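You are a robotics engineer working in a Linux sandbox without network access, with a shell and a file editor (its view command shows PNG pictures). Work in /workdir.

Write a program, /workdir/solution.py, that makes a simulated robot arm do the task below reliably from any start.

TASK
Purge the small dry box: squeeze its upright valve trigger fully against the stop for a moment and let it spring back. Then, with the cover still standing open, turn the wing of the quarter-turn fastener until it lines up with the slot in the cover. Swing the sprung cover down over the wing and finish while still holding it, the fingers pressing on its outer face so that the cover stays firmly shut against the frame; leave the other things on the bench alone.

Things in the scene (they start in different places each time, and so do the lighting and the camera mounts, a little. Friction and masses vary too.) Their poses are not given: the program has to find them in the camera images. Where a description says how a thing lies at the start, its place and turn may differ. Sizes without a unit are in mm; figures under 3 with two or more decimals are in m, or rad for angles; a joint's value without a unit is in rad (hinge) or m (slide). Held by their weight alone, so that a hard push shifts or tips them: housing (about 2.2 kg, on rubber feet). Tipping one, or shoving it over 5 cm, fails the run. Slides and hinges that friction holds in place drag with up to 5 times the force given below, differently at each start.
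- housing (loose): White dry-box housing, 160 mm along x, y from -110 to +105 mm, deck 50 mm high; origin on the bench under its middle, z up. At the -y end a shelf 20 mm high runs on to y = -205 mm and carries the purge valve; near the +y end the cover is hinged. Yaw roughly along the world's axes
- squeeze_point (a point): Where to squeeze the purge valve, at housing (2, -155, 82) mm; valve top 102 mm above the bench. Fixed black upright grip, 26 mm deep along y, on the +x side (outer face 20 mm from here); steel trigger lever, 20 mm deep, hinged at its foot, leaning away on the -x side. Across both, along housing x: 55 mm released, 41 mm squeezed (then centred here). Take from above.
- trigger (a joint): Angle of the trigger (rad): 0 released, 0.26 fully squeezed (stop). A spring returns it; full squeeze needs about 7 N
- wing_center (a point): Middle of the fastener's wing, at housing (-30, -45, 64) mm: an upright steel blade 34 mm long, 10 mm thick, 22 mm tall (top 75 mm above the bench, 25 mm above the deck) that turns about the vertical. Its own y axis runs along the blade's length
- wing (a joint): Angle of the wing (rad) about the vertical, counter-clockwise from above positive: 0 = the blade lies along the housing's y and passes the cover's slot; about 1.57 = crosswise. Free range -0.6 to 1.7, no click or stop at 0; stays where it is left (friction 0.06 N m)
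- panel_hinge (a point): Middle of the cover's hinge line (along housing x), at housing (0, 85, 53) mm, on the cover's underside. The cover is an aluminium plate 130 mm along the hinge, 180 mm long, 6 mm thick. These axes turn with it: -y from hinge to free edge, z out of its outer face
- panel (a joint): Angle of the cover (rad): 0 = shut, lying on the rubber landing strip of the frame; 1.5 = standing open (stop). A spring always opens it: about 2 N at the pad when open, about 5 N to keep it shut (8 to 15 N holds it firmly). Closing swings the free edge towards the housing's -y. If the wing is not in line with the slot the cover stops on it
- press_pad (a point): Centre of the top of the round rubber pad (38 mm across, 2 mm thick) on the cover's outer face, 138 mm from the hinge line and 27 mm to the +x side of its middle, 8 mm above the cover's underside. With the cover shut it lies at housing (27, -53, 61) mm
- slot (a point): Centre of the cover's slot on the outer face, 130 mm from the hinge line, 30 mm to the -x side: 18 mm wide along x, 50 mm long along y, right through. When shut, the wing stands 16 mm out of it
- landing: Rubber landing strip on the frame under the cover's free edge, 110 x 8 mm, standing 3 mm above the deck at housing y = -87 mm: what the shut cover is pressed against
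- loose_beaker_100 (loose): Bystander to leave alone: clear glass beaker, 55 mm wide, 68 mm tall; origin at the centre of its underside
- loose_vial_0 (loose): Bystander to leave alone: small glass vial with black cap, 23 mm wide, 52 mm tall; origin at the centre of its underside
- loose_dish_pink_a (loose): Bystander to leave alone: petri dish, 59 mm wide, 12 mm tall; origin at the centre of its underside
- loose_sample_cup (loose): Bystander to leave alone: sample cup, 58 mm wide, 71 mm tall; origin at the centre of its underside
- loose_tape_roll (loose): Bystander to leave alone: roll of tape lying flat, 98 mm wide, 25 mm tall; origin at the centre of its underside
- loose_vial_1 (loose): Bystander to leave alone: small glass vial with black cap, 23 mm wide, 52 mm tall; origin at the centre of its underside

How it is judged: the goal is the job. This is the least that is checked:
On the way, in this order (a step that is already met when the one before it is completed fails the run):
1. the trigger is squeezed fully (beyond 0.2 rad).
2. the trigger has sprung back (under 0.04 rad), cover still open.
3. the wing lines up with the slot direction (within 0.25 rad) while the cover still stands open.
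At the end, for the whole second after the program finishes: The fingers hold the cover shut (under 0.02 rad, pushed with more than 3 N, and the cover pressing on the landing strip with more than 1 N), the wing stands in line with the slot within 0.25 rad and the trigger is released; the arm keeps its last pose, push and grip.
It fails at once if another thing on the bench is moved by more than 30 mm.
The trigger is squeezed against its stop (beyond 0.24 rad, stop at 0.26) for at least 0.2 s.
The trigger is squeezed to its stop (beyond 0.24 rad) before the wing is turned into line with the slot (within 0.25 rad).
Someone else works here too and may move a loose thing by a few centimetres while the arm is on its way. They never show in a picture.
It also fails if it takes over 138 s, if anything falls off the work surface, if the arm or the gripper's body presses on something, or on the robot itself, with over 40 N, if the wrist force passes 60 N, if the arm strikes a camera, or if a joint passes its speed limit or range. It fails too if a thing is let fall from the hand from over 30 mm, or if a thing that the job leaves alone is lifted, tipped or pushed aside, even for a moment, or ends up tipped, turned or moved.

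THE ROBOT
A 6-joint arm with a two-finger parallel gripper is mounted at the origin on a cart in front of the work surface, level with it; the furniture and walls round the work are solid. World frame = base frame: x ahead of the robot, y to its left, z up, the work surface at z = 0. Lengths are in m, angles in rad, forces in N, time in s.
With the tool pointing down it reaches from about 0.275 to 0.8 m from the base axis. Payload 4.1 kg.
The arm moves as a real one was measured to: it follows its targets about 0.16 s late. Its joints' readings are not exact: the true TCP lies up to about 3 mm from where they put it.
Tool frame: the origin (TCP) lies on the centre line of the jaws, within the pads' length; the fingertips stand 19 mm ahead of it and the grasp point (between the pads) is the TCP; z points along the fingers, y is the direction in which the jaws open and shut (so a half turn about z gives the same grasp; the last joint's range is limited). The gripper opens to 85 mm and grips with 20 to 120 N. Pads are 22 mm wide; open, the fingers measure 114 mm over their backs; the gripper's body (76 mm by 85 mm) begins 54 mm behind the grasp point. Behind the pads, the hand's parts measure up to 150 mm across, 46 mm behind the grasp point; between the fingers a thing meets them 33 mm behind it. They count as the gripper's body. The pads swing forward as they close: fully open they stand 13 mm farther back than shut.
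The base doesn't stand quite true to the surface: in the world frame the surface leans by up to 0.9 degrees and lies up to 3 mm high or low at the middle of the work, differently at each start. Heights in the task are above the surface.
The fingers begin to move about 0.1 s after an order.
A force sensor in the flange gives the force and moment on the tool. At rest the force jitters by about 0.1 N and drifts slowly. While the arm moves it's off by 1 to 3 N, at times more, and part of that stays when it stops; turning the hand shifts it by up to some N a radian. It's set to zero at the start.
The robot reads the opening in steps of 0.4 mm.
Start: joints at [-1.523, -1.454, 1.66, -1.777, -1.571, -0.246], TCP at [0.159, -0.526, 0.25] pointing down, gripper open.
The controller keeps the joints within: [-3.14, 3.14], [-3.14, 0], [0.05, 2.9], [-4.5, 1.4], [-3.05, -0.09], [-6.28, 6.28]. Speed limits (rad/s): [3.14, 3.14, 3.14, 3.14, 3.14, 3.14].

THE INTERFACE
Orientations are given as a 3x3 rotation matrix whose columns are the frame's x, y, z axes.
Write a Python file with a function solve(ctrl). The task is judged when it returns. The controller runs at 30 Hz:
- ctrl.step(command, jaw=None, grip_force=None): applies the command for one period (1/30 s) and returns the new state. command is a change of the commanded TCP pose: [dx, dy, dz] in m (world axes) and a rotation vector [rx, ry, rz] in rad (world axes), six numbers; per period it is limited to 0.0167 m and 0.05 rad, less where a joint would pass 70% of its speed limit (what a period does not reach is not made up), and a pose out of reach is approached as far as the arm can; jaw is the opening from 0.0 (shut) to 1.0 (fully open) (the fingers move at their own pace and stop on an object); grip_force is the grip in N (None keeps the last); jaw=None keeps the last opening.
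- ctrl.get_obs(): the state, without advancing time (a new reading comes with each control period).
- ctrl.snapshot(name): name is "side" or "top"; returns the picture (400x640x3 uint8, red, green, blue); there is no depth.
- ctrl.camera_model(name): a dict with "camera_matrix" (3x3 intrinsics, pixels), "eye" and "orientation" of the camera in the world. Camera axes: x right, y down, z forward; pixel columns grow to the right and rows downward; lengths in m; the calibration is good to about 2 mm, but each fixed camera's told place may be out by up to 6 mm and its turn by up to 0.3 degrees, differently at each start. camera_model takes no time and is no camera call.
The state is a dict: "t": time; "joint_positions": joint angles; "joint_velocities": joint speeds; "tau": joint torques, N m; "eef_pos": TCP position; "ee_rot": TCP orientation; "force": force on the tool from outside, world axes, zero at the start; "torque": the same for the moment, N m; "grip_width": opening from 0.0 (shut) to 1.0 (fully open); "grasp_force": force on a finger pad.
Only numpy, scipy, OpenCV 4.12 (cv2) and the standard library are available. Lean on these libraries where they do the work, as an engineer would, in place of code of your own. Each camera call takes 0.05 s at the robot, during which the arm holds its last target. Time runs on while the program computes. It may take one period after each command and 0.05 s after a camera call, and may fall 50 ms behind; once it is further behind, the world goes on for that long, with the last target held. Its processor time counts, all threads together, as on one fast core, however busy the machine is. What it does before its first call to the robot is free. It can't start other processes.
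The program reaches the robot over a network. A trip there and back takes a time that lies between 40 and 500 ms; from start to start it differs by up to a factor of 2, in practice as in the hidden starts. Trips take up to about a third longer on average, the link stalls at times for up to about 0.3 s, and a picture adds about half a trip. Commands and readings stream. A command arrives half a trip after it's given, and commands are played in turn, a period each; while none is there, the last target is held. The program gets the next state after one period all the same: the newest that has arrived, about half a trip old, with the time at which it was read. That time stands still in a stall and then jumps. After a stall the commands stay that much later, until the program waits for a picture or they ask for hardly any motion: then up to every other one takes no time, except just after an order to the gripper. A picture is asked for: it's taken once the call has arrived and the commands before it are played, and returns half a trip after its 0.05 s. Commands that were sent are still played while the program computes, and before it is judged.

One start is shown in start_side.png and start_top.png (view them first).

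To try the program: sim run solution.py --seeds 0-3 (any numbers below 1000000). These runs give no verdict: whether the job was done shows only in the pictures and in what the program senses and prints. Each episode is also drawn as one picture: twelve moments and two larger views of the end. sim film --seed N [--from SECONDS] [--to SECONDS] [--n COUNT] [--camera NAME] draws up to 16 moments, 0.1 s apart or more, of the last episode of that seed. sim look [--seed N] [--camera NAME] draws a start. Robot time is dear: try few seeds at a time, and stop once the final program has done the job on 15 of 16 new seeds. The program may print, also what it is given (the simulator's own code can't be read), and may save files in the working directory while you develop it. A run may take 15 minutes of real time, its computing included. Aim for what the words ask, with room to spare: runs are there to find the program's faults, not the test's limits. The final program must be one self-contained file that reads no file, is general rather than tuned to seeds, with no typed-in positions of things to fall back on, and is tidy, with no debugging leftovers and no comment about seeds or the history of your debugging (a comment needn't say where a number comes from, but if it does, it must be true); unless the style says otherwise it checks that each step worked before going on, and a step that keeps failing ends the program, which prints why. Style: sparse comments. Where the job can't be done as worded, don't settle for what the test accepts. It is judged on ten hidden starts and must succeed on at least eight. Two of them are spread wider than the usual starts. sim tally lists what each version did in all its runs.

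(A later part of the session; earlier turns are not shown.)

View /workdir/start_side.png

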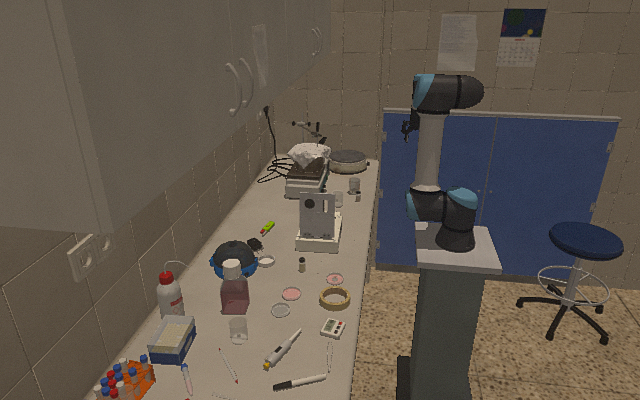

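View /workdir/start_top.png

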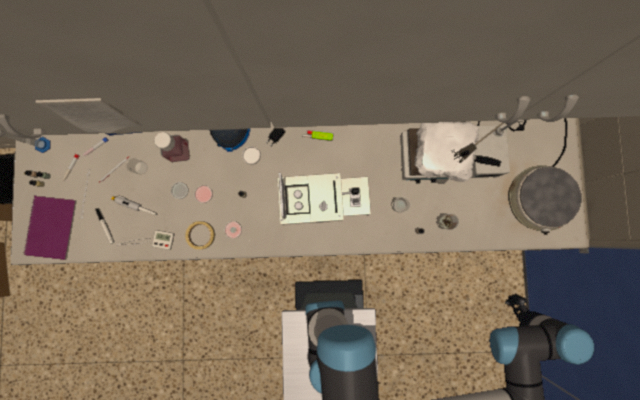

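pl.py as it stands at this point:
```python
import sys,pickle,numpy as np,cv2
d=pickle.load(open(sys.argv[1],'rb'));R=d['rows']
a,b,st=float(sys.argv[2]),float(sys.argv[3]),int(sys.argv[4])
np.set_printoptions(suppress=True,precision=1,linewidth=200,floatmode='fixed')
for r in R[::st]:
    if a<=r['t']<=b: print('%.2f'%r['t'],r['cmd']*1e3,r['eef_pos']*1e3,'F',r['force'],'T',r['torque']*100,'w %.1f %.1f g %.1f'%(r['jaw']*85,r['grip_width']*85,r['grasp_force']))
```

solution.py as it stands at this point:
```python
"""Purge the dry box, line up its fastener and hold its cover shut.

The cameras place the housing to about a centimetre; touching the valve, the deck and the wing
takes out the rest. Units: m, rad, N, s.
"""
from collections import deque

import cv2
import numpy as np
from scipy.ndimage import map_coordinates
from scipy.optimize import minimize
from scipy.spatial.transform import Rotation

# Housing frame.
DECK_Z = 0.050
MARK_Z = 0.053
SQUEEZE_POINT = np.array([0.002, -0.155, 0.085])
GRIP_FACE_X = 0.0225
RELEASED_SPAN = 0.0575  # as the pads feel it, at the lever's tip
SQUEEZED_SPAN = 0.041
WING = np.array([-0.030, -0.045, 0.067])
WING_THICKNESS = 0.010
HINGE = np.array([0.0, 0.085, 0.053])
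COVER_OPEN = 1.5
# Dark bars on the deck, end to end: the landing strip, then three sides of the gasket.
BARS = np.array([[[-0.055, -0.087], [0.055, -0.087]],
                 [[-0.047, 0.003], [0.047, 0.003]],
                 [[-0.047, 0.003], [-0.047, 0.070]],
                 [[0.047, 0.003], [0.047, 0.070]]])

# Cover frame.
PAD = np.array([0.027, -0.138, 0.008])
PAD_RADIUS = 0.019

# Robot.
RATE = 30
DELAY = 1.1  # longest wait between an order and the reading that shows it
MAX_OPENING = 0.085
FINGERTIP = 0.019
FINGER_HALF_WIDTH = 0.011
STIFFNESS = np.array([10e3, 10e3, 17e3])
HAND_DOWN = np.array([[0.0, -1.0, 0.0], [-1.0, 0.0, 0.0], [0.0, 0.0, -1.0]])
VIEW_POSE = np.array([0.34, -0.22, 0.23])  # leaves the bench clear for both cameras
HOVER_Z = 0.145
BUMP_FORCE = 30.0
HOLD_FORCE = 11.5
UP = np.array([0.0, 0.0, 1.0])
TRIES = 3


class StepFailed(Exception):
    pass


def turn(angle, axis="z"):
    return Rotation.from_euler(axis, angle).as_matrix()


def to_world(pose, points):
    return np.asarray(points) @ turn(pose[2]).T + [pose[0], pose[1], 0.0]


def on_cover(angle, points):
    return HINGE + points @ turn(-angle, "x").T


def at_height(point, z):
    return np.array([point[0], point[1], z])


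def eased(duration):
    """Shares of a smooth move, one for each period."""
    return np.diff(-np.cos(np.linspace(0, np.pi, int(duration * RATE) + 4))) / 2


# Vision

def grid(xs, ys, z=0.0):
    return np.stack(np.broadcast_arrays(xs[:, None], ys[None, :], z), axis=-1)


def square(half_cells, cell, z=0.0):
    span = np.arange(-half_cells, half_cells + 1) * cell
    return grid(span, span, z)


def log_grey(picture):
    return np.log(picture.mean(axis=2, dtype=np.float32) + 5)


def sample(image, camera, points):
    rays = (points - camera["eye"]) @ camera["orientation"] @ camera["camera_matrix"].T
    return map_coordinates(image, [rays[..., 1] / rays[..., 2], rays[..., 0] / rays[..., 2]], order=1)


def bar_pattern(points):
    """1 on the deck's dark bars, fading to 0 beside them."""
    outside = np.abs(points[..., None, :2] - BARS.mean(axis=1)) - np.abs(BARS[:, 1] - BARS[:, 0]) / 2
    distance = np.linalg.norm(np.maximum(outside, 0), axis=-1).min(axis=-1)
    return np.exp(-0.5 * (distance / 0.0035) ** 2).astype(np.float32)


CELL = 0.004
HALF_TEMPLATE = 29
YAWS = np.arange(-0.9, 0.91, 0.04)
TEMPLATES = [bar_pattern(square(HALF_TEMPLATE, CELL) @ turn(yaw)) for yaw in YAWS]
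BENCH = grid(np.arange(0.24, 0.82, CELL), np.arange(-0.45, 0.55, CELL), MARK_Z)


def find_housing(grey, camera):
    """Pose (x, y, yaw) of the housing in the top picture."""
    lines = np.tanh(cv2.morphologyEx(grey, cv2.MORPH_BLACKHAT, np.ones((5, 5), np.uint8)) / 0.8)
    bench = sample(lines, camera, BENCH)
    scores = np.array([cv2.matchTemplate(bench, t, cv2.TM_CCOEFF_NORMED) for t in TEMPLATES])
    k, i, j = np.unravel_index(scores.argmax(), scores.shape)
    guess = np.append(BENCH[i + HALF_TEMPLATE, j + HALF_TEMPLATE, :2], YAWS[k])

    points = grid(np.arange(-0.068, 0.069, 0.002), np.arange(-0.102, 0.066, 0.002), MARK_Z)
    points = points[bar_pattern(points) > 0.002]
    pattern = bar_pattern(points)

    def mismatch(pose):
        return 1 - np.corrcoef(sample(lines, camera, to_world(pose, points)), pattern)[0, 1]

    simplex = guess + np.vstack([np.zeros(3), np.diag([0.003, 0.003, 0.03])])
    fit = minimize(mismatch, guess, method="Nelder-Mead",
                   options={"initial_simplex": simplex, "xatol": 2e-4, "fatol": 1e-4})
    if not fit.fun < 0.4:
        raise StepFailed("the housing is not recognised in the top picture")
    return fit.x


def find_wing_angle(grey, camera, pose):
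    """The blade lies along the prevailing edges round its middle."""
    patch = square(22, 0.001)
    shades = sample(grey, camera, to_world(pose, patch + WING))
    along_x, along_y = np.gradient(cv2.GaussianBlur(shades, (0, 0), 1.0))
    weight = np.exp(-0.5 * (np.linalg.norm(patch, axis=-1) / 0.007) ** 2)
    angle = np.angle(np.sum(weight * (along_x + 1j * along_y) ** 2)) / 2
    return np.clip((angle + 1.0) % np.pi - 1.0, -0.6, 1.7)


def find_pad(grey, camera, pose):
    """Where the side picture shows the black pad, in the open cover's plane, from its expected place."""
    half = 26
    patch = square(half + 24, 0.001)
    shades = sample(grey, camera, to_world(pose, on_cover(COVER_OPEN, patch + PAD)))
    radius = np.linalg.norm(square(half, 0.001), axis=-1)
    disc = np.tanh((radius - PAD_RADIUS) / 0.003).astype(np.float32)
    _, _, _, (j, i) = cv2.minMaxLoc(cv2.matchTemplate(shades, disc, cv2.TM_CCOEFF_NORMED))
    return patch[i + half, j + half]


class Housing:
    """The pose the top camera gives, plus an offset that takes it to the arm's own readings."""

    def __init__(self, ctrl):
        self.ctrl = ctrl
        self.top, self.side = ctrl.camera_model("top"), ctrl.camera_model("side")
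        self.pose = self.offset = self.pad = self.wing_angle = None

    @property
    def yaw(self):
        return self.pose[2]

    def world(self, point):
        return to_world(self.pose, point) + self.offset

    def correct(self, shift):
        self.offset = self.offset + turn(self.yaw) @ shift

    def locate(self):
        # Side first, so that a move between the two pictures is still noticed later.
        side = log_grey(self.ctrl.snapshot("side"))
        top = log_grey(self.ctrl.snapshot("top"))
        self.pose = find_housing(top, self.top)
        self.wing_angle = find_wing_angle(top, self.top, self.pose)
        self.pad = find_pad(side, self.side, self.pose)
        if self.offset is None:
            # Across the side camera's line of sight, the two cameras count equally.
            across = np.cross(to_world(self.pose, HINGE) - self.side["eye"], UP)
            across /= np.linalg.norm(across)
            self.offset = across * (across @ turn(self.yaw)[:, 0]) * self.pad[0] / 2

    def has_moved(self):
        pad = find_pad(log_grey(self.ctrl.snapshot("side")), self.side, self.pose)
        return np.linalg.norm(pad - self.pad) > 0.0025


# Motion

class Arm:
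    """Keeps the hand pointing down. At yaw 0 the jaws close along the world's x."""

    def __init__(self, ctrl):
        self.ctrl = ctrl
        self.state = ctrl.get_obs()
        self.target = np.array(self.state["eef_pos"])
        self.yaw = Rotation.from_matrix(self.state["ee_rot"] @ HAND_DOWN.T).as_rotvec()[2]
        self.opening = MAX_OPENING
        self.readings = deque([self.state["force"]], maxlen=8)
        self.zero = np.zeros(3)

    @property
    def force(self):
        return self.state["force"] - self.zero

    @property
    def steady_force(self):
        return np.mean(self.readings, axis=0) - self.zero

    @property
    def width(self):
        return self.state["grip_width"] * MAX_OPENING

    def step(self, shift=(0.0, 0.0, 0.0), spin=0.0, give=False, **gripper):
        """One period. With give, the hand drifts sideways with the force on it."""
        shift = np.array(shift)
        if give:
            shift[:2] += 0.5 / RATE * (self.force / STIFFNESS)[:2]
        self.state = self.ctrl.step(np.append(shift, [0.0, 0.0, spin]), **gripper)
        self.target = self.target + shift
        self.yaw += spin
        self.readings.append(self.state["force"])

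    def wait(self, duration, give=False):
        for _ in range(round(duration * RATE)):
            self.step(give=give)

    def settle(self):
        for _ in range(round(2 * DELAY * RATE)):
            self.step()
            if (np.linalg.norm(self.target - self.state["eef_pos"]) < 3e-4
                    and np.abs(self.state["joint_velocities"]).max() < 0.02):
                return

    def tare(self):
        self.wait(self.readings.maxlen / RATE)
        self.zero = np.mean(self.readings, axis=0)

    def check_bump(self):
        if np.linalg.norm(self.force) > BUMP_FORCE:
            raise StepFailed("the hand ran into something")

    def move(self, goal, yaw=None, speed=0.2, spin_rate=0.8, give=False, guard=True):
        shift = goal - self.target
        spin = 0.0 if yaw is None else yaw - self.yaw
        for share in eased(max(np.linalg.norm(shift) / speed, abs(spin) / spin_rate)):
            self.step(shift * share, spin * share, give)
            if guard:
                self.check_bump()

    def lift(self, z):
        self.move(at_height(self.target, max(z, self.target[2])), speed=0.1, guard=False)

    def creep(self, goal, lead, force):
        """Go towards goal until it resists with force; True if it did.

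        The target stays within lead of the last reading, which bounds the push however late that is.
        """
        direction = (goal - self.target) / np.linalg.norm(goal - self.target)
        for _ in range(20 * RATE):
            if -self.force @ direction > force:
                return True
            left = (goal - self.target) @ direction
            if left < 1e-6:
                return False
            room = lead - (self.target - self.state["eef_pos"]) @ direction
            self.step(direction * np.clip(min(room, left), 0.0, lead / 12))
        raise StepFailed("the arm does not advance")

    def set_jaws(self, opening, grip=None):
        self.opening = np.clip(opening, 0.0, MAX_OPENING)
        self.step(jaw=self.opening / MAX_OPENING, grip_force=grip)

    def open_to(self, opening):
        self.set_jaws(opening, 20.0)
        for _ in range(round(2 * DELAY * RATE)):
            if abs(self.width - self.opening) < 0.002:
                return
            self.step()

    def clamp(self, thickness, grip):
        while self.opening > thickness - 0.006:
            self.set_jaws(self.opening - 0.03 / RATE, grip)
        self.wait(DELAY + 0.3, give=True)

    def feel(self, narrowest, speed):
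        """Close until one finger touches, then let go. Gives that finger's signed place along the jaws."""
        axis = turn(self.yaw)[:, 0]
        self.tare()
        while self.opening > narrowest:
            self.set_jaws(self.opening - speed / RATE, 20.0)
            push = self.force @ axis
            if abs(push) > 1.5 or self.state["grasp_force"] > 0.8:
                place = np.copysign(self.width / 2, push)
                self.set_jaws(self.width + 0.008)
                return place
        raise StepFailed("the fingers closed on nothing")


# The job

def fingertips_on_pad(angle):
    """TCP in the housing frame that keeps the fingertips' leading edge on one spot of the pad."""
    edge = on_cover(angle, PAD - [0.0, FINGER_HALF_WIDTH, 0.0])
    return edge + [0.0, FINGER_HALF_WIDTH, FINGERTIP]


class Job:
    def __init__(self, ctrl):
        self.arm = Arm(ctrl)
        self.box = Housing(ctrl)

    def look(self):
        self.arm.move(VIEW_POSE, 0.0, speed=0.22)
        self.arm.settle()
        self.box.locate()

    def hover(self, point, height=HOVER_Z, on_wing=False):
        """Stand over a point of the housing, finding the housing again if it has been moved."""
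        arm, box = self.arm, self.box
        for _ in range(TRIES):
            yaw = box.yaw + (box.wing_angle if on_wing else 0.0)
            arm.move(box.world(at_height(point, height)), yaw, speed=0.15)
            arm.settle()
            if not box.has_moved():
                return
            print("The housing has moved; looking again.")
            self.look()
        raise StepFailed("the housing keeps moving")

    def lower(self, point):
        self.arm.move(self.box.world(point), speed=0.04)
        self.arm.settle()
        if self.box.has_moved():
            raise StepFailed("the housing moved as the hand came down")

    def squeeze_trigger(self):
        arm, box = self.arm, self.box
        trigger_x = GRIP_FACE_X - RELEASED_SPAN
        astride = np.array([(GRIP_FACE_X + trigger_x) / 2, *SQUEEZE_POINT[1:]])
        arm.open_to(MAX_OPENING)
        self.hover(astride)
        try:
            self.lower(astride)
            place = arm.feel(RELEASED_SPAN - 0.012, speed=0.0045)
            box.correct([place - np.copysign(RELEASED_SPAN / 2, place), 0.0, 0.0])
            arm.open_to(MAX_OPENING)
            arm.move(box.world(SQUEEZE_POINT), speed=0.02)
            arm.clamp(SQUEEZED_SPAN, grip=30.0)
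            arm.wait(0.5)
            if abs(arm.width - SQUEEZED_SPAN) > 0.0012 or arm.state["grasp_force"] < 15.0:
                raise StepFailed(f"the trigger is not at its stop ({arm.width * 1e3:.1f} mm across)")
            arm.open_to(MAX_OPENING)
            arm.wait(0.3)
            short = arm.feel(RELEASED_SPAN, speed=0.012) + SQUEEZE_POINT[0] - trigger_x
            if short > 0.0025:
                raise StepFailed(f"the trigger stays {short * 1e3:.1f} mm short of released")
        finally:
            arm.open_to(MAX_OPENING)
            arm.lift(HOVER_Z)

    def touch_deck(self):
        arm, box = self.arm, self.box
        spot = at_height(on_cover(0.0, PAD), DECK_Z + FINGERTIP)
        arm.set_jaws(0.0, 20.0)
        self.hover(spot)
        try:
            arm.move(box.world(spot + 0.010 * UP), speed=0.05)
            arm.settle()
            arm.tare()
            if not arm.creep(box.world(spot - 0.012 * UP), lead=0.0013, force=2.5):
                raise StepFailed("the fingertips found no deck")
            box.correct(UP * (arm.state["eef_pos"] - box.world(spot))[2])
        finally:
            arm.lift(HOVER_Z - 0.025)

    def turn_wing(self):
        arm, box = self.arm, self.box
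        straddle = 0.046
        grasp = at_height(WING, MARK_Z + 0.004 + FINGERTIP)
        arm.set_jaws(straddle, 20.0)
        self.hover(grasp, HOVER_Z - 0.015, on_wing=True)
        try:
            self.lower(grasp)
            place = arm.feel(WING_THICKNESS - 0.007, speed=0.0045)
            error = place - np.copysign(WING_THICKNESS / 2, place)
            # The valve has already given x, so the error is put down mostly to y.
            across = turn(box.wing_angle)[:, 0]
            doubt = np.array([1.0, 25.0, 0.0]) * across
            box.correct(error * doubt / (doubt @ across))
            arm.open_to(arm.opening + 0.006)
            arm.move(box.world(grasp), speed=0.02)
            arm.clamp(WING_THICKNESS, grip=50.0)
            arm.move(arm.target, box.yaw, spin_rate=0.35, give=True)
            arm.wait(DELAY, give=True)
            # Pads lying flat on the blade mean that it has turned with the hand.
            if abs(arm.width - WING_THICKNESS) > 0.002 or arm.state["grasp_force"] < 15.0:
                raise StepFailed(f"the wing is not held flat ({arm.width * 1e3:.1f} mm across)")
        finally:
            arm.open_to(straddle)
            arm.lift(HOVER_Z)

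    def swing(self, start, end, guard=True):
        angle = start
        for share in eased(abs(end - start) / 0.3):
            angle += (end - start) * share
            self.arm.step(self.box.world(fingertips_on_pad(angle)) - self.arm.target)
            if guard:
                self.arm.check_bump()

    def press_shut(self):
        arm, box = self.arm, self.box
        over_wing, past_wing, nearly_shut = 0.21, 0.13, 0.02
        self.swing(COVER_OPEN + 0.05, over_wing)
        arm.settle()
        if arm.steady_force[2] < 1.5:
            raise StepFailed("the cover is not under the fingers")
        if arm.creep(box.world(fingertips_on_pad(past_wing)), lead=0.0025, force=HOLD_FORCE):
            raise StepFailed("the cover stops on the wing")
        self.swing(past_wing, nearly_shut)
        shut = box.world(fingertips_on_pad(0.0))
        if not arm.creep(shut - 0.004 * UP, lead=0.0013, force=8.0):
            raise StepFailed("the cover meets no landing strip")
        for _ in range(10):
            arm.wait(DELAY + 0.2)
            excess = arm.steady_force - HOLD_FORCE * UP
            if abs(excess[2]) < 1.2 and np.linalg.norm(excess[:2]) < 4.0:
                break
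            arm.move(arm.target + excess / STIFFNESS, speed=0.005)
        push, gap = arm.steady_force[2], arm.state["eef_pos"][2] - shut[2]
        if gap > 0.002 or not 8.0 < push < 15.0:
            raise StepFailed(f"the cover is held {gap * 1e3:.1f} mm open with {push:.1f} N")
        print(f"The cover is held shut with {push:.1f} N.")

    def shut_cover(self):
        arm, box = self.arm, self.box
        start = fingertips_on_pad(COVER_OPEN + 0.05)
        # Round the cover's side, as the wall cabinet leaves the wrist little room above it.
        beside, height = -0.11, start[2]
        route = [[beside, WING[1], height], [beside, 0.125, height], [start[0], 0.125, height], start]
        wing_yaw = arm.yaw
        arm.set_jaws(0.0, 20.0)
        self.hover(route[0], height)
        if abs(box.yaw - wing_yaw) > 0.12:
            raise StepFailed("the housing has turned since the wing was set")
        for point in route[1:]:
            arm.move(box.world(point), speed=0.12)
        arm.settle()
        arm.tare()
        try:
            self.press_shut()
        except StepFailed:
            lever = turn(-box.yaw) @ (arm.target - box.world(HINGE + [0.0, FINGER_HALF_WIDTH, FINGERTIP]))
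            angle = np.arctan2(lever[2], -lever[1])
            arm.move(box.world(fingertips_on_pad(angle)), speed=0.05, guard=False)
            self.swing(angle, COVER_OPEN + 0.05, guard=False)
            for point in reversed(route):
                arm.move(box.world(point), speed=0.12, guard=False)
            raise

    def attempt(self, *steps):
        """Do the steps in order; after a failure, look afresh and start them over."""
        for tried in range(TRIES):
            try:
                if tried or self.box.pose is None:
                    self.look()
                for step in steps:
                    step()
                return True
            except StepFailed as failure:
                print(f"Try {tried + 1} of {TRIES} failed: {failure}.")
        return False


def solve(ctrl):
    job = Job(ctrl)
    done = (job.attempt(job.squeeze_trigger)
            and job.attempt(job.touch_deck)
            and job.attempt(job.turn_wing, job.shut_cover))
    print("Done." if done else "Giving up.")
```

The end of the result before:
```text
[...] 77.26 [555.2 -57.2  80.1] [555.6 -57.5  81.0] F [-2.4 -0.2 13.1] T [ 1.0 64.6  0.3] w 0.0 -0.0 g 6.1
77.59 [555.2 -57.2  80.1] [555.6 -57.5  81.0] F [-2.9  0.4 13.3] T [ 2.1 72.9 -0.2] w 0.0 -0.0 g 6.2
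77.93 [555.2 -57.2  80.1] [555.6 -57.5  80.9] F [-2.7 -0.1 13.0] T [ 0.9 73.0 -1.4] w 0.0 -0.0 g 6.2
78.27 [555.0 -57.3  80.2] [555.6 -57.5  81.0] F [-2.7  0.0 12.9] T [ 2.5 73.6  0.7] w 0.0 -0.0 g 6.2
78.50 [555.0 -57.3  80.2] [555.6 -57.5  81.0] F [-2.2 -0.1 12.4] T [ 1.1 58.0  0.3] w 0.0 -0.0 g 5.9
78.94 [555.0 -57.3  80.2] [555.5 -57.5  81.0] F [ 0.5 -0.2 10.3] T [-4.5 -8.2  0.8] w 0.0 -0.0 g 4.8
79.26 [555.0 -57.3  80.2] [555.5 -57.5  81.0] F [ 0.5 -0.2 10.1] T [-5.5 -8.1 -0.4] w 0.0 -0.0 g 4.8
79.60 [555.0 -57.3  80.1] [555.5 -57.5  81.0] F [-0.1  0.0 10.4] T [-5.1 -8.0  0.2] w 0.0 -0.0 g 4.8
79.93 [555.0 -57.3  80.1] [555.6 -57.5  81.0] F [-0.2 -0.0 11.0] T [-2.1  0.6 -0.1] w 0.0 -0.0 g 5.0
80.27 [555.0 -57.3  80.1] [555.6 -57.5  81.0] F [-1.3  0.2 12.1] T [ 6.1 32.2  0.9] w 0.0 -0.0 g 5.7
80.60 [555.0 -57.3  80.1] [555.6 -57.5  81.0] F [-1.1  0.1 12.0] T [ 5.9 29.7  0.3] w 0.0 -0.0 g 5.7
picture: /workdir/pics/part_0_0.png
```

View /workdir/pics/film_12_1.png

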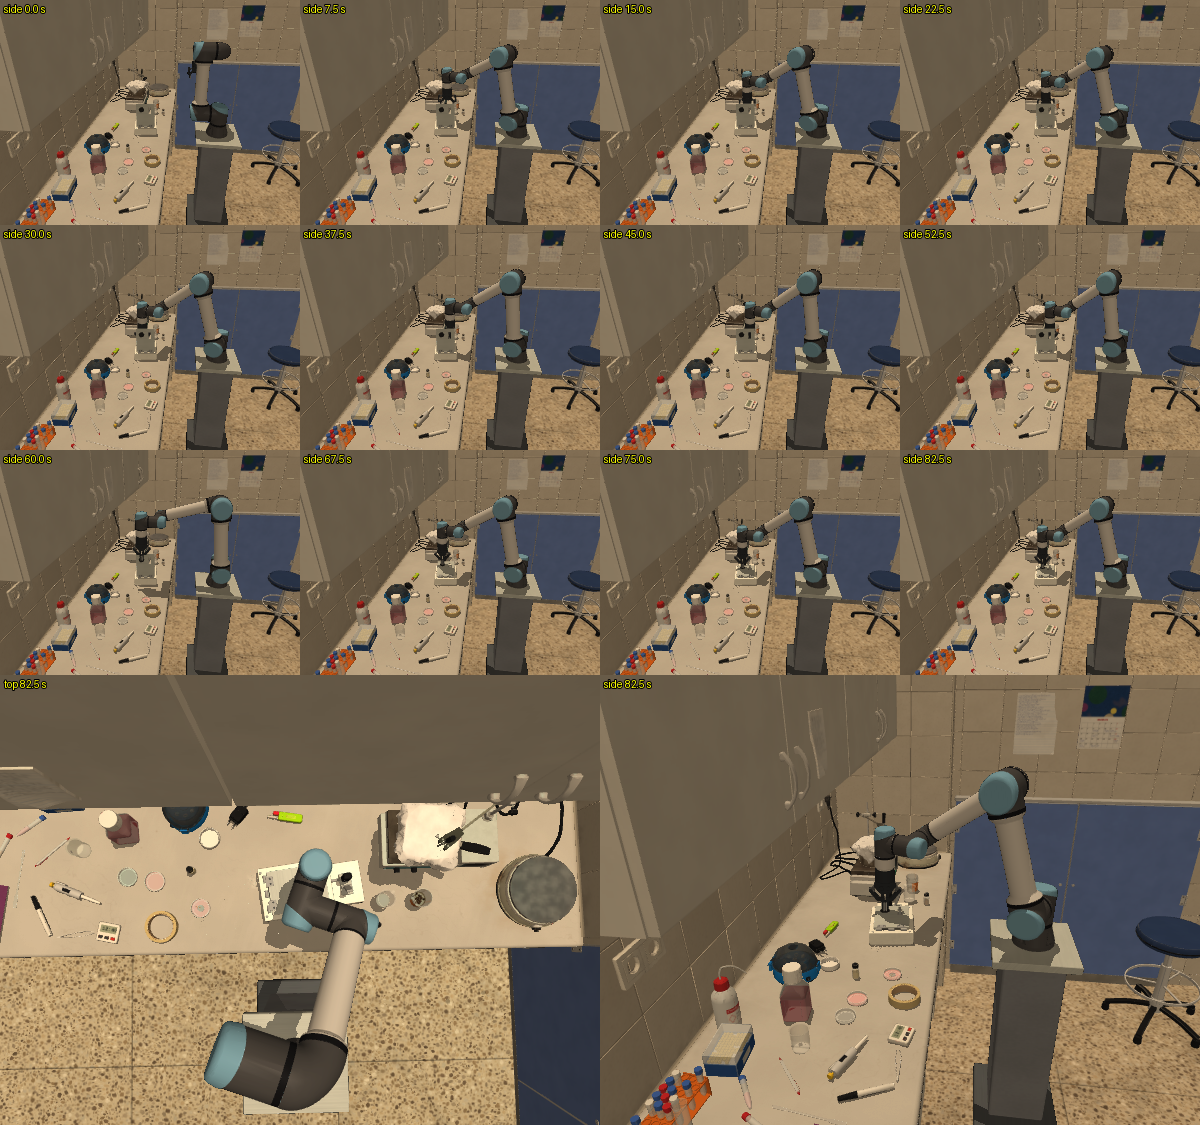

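```bash
cd /workdir; python3 - <<'E'
s=open('solution.py').read()
def r(a,b):
    global s
    assert s.count(a)==1,a
    s=s.replace(a,b)
r("arm.move(arm.target + excess / STIFFNESS, speed=0.005)","arm.move(arm.target + 0.65 * excess / STIFFNESS, speed=0.005)")
r('''            if abs(arm.width - SQUEEZED_SPAN) > 0.0012 or arm.state["grasp_force"] < 15.0:
''','''            if not arm.holds(SQUEEZED_SPAN):
''')
r('''            if abs(arm.width - WING_THICKNESS) > 0.002 or arm.state["grasp_force"] < 15.0:
''','''            if not arm.holds(WING_THICKNESS):
''')
r('''    def feel(self''','''    def holds(self, thickness):
        """Whether the pads, which yield by a millimetre or so, bear hard on something this thick."""
        return thickness - 0.004 < self.width < thickness + 0.0005 and self.state["grasp_force"] > 20.0

    def feel(self''')
r("arm.lift(HOVER_Z - 0.025)","arm.lift(HOVER_Z)")
r("self.hover(grasp, HOVER_Z - 0.015, on_wing=True)","self.hover(grasp, on_wing=True)")
s=s.replace("arm.lift(HOVER_Z)","arm.lift()")
r('''    def lift(self, z):
        self.move(at_height(self.target, max(z, self.target[2])), speed=0.1, guard=False)''','''    def lift(self):
        self.move(at_height(self.target, HOVER_Z), speed=0.1, guard=False)''')
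r("HOVER_Z = 0.145","HOVER_Z = 0.14")
open('solution.py','w').write(s)
E
cat solution.py dbg.py logw.py > exp.py; sim run exp.py --seeds 4-9
```

```text
seed 4: ran (89.83 s, 0.05 s of it while the program computed)
  peaks (forces smoothed over 0.04 s; joint_speed as a share of its limit): {'wrist_N': 21.02, 'joint_speed': 0.37}
  printed:
    4.2 locate (array([ 594.11,   44.99, -450.08]), np.float64(1.33), array([12.,  7.,  0.]), array([ 4.44,  1.14, -0.  ]))
    17.0 feel 31.9
    17.0 correct (array([3.18, 0.  , 0.  ]), array([ 7.29, -0.24,  0.  ]))
    21.6 clamp (39.8, array([-0.35,  0.63,  6.07]), 31)
    25.5 feel -36.7
    36.2 creep (True, array([-1.01,  1.04,  2.85]), array([ 0.02, -0.  , 16.25]))
    36.2 correct (array([0.  , 0.  , 4.25]), array([ 7.29, -0.24,  4.25]))
    52.8 feel -5.7
    52.8 correct (array([-0.01, -0.73, -0.  ]), array([ 6.97, -0.9 ,  4.25]))
    56.0 clamp (8.7, array([-1.54,  0.17,  2.93]), 49)
    80.8 creep (False, array([-2.77, -3.56,  4.66]), array([0.27, 0.02, 2.38]))
    85.1 creep (True, array([-5.38, -3.71,  8.31]), array([ 0.05, -0.45,  3.89]))
    The cover is held shut with 10.7 N.
    Done.
    logs/0.40731.pkl
seed 5: ran (92.26 s, 0.11 s of it while the program computed)
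  peaks (forces smoothed over 0.04 s; joint_speed as a share of its limit): {'wrist_N': 24.48, 'joint_speed': 0.37}
  printed:
    4.2 locate (array([ 495.57,   -3.42, -114.52]), np.float64(1.02), array([3., 0., 0.]), array([ 1.43,  0.23, -0.  ]))
    17.6 feel 29.0
    17.6 correct (array([0.22, 0.  , 0.  ]), array([1.64, 0.2 , 0.  ]))
    22.1 clamp (39.8, array([-1.82, -0.12,  6.03]), 30)
    25.9 feel -36.9
    39.1 creep (True, array([-1.59,  0.07,  3.07]), array([ 0.03, -0.01, 12.31]))
    39.1 correct (array([0.  , 0.  , 0.31]), array([1.64, 0.2 , 0.31]))
    55.4 feel -5.5
    55.4 correct (array([-0.01, -0.6 , -0.  ]), array([ 1.56, -0.39,  0.31]))
    58.6 clamp (8.7, array([-0.53,  1.93,  2.86]), 51)
    82.7 creep (False, array([0.51, 0.55, 5.  ]), array([0.33, 0.4 , 2.21]))
    87.5 creep (True, array([-0.26,  1.32,  8.69]), array([0.37, 0.11, 3.85]))
    The cover is held shut with 11.8 N.
    Done.
    logs/0.36949.pkl
seed 6: ran (90.57 s, 0.05 s of it while the program computed)
  peaks (forces smoothed over 0.04 s; joint_speed as a share of its limit): {'wrist_N': 27.53, 'joint_speed': 0.38}
  printed:
    4.1 locate (array([470.98, 125.54,  24.79]), np.float64(1.59), array([ 3., -2.,  0.]), array([ 1.47,  0.23, -0.  ]))
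    17.5 feel -29.8
    17.5 correct (array([-1.01,  0.  ,  0.  ]), array([0.46, 0.21, 0.  ]))
    22.0 clamp (39.8, array([-0.44, -0.08,  5.43]), 31)
    25.9 feel -36.7
    36.4 creep (True, array([-0.75,  0.08,  2.52]), array([ 0.04,  0.  , 16.35]))
    36.4 correct (array([0.  , 0.  , 4.35]), array([0.46, 0.21, 4.35]))
    51.8 feel 8.9
    51.8 correct (array([-0.  ,  3.87,  0.  ]), array([0.36, 4.08, 4.35]))
    55.3 clamp (8.7, array([-1.45, -4.11,  2.91]), 48)
    80.5 creep (False, array([-2.61, -2.99,  5.24]), array([0.05, 0.23, 2.44]))
    84.5 creep (True, array([-4.08, -3.85,  8.44]), array([ 0.04, -0.22,  3.91]))
    The cover is held shut with 11.0 N.
    Done.
    logs/0.39254.pkl
seed 7: ran (85.01 s, 0.05 s of it while the program computed)
  peaks (forces smoothed over 0.04 s; joint_speed as a share of its limit): {'wrist_N': 13.63, 'joint_speed': 0.37}
  printed:
    3.6 locate (array([523.62, 170.61, 130.45]), np.float64(1.13), array([ 1., -5.,  0.]), array([ 0.49,  0.1 , -0.  ]))
    16.1 feel -31.9
    16.1 correct (array([-3.18,  0.  ,  0.  ]), array([-2.66, -0.31,  0.  ]))
    20.4 clamp (39.8, array([ 0.52, -0.09,  3.91]), 31)
    23.9 feel -36.9
    32.9 creep (True, array([-0.6 , -0.07,  2.73]), array([ 0.03, -0.  , 17.4 ]))
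    32.9 correct (array([0. , 0. , 5.4]), array([-2.66, -0.31,  5.4 ]))
    48.2 feel 6.1
    48.2 correct (array([0.02, 1.22, 0.  ]), array([-2.8,  0.9,  5.4]))
    51.3 clamp (8.7, array([-1.05, -0.58,  1.84]), 50)
    74.6 creep (False, array([ 3.22, -2.18,  4.64]), array([0.6 , 0.14, 2.42]))
    80.5 creep (True, array([ 2.85, -2.98,  8.42]), array([ 0.77, -0.2 ,  3.83]))
    The cover is held shut with 12.5 N.
    Done.
    logs/0.38371.pkl
seed 8: ran (91.54 s, 0.05 s of it while the program computed)
  peaks (forces smoothed over 0.04 s; joint_speed as a share of its limit): {'wrist_N': 18.22, 'joint_speed': 0.38}; upsets: ['housing was moved 16 mm at 7.9 s']
  printed:
    3.6 locate (array([583.14,  50.51,  17.74]), np.float64(1.37), array([ 0., -7.,  0.]), array([ 0.,  0., -0.]))
    Try 1 of 3 failed: the housing moved as the hand came down.
    13.6 locate (array([592.39,  63.72,  18.41]), np.float64(1.4), array([-1., -7.,  0.]), array([ 0.,  0., -0.]))
    26.1 feel 30.0
    26.1 correct (array([1.21, 0.  , 0.  ]), array([1.2 , 0.02, 0.  ]))
    30.5 clamp (39.8, array([-0.  , -0.48,  4.48]), 30)
    33.8 feel -36.7
    43.5 creep (True, array([-1.56,  0.11,  3.02]), array([ 0.02,  0.  , 13.32]))
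    43.5 correct (array([0.  , 0.  , 1.32]), array([1.2 , 0.02, 1.32]))
    57.5 feel 8.7
    57.5 correct (array([0.03, 3.72, 0.  ]), array([1.16, 3.74, 1.32]))
    60.8 clamp (8.7, array([-1.25, -3.05,  2.09]), 49)
    83.2 creep (False, array([-0.93, -3.37,  5.46]), array([ 0.19, -0.03,  2.35]))
    87.1 creep (True, array([-2.8 , -4.55,  8.34]), array([ 0.21, -0.54,  3.87]))
    The cover is held shut with 11.3 N.
    Done.
    logs/0.37555.pkl
seed 9: stopped at 8.25 s: the force at the wrist passed 60 N (8.25 s)
  peaks (forces smoothed over 0.04 s; joint_speed as a share of its limit): {'wrist_N': 61.79, 'joint_speed': 0.27}; upsets: ['housing was moved 22 mm at 7.2 s']
  printed:
    3.4 locate (array([463.8 , 141.76,  82.06]), np.float64(1.38), array([ 1., 14.,  0.]), array([ 0.49,  0.07, -0.  ]))
seed 4 drawn, picture: /workdir/pics/film_18_4.png
seed 5 drawn, picture: /workdir/pics/film_18_5.png
seed 6 drawn, picture: /workdir/pics/film_18_6.png
seed 7 drawn, picture: /workdir/pics/film_18_7.png
seed 8 drawn, picture: /workdir/pics/film_18_8.png
seed 9 drawn, picture: /workdir/pics/film_18_9.png
6 run
```

```bash
cd /workdir; ls -t logs | head -3; python3 pl.py logs/0.37555.pkl 3 11 4; python3 -c "
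import pickle;print([(n,t) for n,t,p in pickle.load(open('logs/0.37555.pkl','rb'))['pics']])"; sim film --seed 9 --from 6.6 --to 8.25 --n 16 --camera side
```

View /workdir/pics/part_9_0.png

```text
0.37555.pkl
0.39254.pkl
0.40731.pkl
3.68 [ 340.7 -219.7  229.7] [ 340.0 -220.0  230.0] F [-1.0  1.1  0.0] T [0.7 0.7 1.6] w 85.0 85.1 g 0.0
3.87 [ 346.1 -217.1  227.7] [ 340.0 -220.0  230.0] F [-0.7  0.7  0.2] T [ 0.2 -1.0  2.3] w 85.0 85.1 g 0.0
4.00 [ 356.6 -212.0  223.8] [ 340.0 -220.0  230.0] F [-0.9  0.9 -0.2] T [0.3 0.0 2.0] w 85.0 85.1 g 0.0
4.14 [ 371.8 -204.7  218.1] [ 340.1 -219.9  230.0] F [-1.0  0.9 -0.0] T [1.0 0.1 2.8] w 85.0 85.1 g 0.0
4.22 [ 390.9 -195.5  210.9] [ 340.5 -219.8  229.8] F [-1.3  1.1 -0.4] T [0.1 2.4 3.2] w 85.0 85.1 g 0.0
4.38 [ 413.2 -184.7  202.5] [ 344.8 -217.7  228.2] F [-1.8  1.8  0.0] T [-3.5  3.8  3.9] w 85.0 85.1 g 0.0
4.54 [ 437.6 -173.0  193.3] [ 355.8 -212.5  224.1] F [-1.5  1.4  0.1] T [-0.7  3.7  3.1] w 85.0 85.1 g 0.0
4.67 [ 463.0 -160.7  183.8] [ 370.2 -205.7  218.8] F [-0.8  1.8  1.1] T [-0.2  3.4  3.2] w 85.0 85.1 g 0.0
4.78 [ 488.3 -148.6  174.3] [ 383.7 -199.3  213.8] F [-0.6  1.4 -0.8] T [-0.6  1.7  2.5] w 85.0 85.1 g 0.0
4.92 [ 512.2 -137.0  165.3] [ 406.0 -188.7  205.4] F [-1.5  1.9  0.5] T [0.1 1.4 2.7] w 85.0 85.1 g 0.0
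5.02 [ 533.8 -126.6  157.2] [ 423.5 -180.3  198.9] F [-1.7 -0.3  0.1] T [ 1.1 -0.3  2.0] w 85.0 85.1 g 0.0
5.21 [ 552.1 -117.9  150.4] [ 459.2 -163.2  185.6] F [-1.4  0.4  0.0] T [1.3 0.6 2.8] w 85.0 85.1 g 0.0
5.32 [ 566.1 -111.1  145.1] [ 479.6 -153.3  177.9] F [-2.3  1.3  0.4] T [ 1.4 -0.8  2.7] w 85.0 85.1 g 0.0
5.45 [ 575.4 -106.6  141.6] [ 503.9 -141.6  168.8] F [-0.7  0.9 -0.3] T [ 1.4 -2.4  3.6] w 85.0 85.1 g 0.0
5.58 [ 579.5 -104.7  140.1] [ 524.8 -131.4  160.8] F [-1.6  0.1 -0.1] T [ 0.5 -0.8  2.9] w 85.0 85.1 g 0.0
5.68 [ 579.6 -104.6  140.0] [ 540.9 -123.5  154.7] F [-1.2  0.6 -0.7] T [ 2.8 -4.5  1.8] w 85.0 85.1 g 0.0
5.87 [ 579.6 -104.6  140.0] [ 562.4 -113.0  146.5] F [-1.0  1.1  0.2] T [ 1.1 -3.8  2.7] w 85.0 85.1 g 0.0
6.00 [ 579.6 -104.6  140.0] [ 572.6 -108.0  142.6] F [-0.1  0.7  0.0] T [ 3.5 -4.9  1.3] w 85.0 85.1 g 0.0
6.14 [ 579.6 -104.6  140.0] [ 578.0 -105.3  140.6] F [-0.8  0.4 -0.1] T [ 2.5 -3.0  1.0] w 85.0 85.1 g 0.0
6.22 [ 579.6 -104.6  140.0] [ 579.0 -104.8  140.2] F [-0.5  0.5  0.0] T [ 0.9 -1.6  1.2] w 85.0 85.1 g 0.0
7.01 [ 579.6 -104.6  139.9] [ 579.6 -104.6  140.0] F [-0.9  0.6  0.2] T [-0.7  0.4  2.0] w 85.0 85.1 g 0.0
7.12 [ 579.6 -104.6  138.3] [ 579.6 -104.6  140.0] F [-1.0  0.4 -0.4] T [ 0.3  0.1 -0.7] w 85.0 85.1 g 0.0
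7.28 [ 579.6 -104.6  134.5] [ 579.6 -104.6  140.0] F [-0.8  0.7  0.1] T [-0.3 -0.3  1.8] w 85.0 85.1 g 0.0
7.39 [ 579.6 -104.6  129.0] [ 579.6 -104.6  140.0] F [-0.8  0.5  0.0] T [ 0.1 -1.2  3.3] w 85.0 85.1 g 0.0
7.53 [ 579.6 -104.6  122.1] [ 579.7 -104.6  139.5] F [-0.8  0.7  0.8] T [0.5 1.9 2.2] w 85.0 85.1 g 0.0
7.67 [ 579.6 -104.6  114.5] [ 579.7 -104.6  137.2] F [-1.0  1.4  0.7] T [ 0.7 -0.3  2.7] w 85.0 85.1 g 0.0
7.81 [ 579.6 -104.6  106.7] [ 579.7 -104.6  133.0] F [-0.4  1.3  1.0] T [ 2.1 -1.3  1.4] w 85.0 85.1 g 0.0
7.92 [ 579.6 -104.6   99.3] [ 579.7 -104.6  128.4] F [-0.7  0.3  0.2] T [ 1.7 -0.3  2.7] w 85.0 85.1 g 0.0
8.06 [ 579.6 -104.6   93.1] [ 579.7 -104.6  121.2] F [-0.7  1.2  0.2] T [ 2.2 -0.1  1.7] w 85.0 85.1 g 0.0
8.15 [ 579.6 -104.6   88.4] [ 579.7 -104.6  116.0] F [-1.0  0.3  0.8] T [ 0.1 -1.2  2.0] w 85.0 85.1 g 0.0
8.27 [ 579.6 -104.6   85.6] [ 579.7 -104.6  109.3] F [-0.5  0.9  0.2] T [0.8 0.6 1.8] w 85.0 85.1 g 0.0
8.47 [ 579.6 -104.6   85.0] [ 579.7 -104.6  100.1] F [-0.2  1.3  0.0] T [ 0.2 -0.8  3.6] w 85.0 85.1 g 0.0
8.60 [ 579.6 -104.6   85.0] [ 579.6 -104.6   94.1] F [-1.0  0.7  1.3] T [ 1.2 -2.1  1.7] w 85.0 85.1 g 0.0
8.73 [ 579.6 -104.6   85.0] [ 579.6 -104.6   89.3] F [-0.7  1.8  0.3] T [ 1.1 -0.6  0.9] w 85.0 85.1 g 0.0
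8.87 [ 579.6 -104.6   85.0] [ 579.6 -104.6   86.3] F [-0.5  1.8  0.2] T [ 0.5 -0.8  3.4] w 85.0 85.1 g 0.0
8.98 [ 579.6 -104.6   85.0] [ 579.6 -104.6   85.3] F [-0.5  1.6  0.5] T [ 0.7 -0.5  2.6] w 85.0 85.1 g 0.0
9.62 [ 579.6 -104.6   86.5] [ 579.6 -104.6   85.0] F [-0.6  1.4  0.1] T [1.0 0.6 1.1] w 85.0 85.1 g 0.0
9.80 [ 579.6 -104.6   97.5] [ 579.6 -104.6   85.0] F [-0.3  1.2  0.5] T [0.5 0.9 1.9] w 85.0 85.1 g 0.0
9.93 [ 579.6 -104.6  114.8] [ 579.6 -104.6   85.0] F [-0.4  1.2  0.7] T [ 0.4 -0.4  2.3] w 85.0 85.1 g 0.0
10.02 [ 579.6 -104.6  131.1] [ 579.6 -104.6   85.0] F [-0.5  1.3  0.5] T [2.8 0.2 3.0] w 85.0 85.1 g 0.0
10.10 [ 579.6 -104.6  139.6] [ 579.6 -104.5   85.6] F [-0.7  1.3  0.0] T [ 1.5 -1.1  3.4] w 85.0 85.1 g 0.0
10.33 [ 576.5 -106.1  141.2] [ 579.6 -104.6  101.3] F [-0.2  1.2 -1.5] T [ 0.9 -0.9  0.8] w 85.0 85.1 g 0.0
10.47 [ 562.8 -112.7  146.3] [ 579.8 -104.6  117.4] F [-0.9  1.8 -0.9] T [ 0.1 -0.4  1.4] w 85.0 85.1 g 0.0
10.60 [ 539.5 -123.9  155.1] [ 579.8 -104.6  130.8] F [0.1 1.6 0.4] T [ 1.3 -0.3  1.3] w 85.0 85.1 g 0.0
10.74 [ 508.8 -138.7  166.6] [ 579.3 -104.9  138.2] F [ 0.1  0.5 -0.2] T [ 2.4 -4.5 -0.3] w 85.0 85.1 g 0.0
10.88 [ 473.6 -155.7  179.8] [ 573.5 -107.5  141.8] F [ 0.8  2.0 -1.1] T [ 4.5 -7.6 -0.2] w 85.0 85.1 g 0.0
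[('side', 3.025), ('top', 3.5833), ('side', 6.975), ('side', 9.5417), ('side', 13.05), ('top', 13.6333), ('side', 16.9), ('side', 19.5583), ('side', 37.0583), ('side', 47.475), ('side', 50.2917), ('side', 69.4833)]
picture: /workdir/pics/part_1_9.png
```

```text
The path /workdir/pics/part_9_0.png does not exist. Please provide a valid path.
```

View /workdir/pics/part_1_9.png

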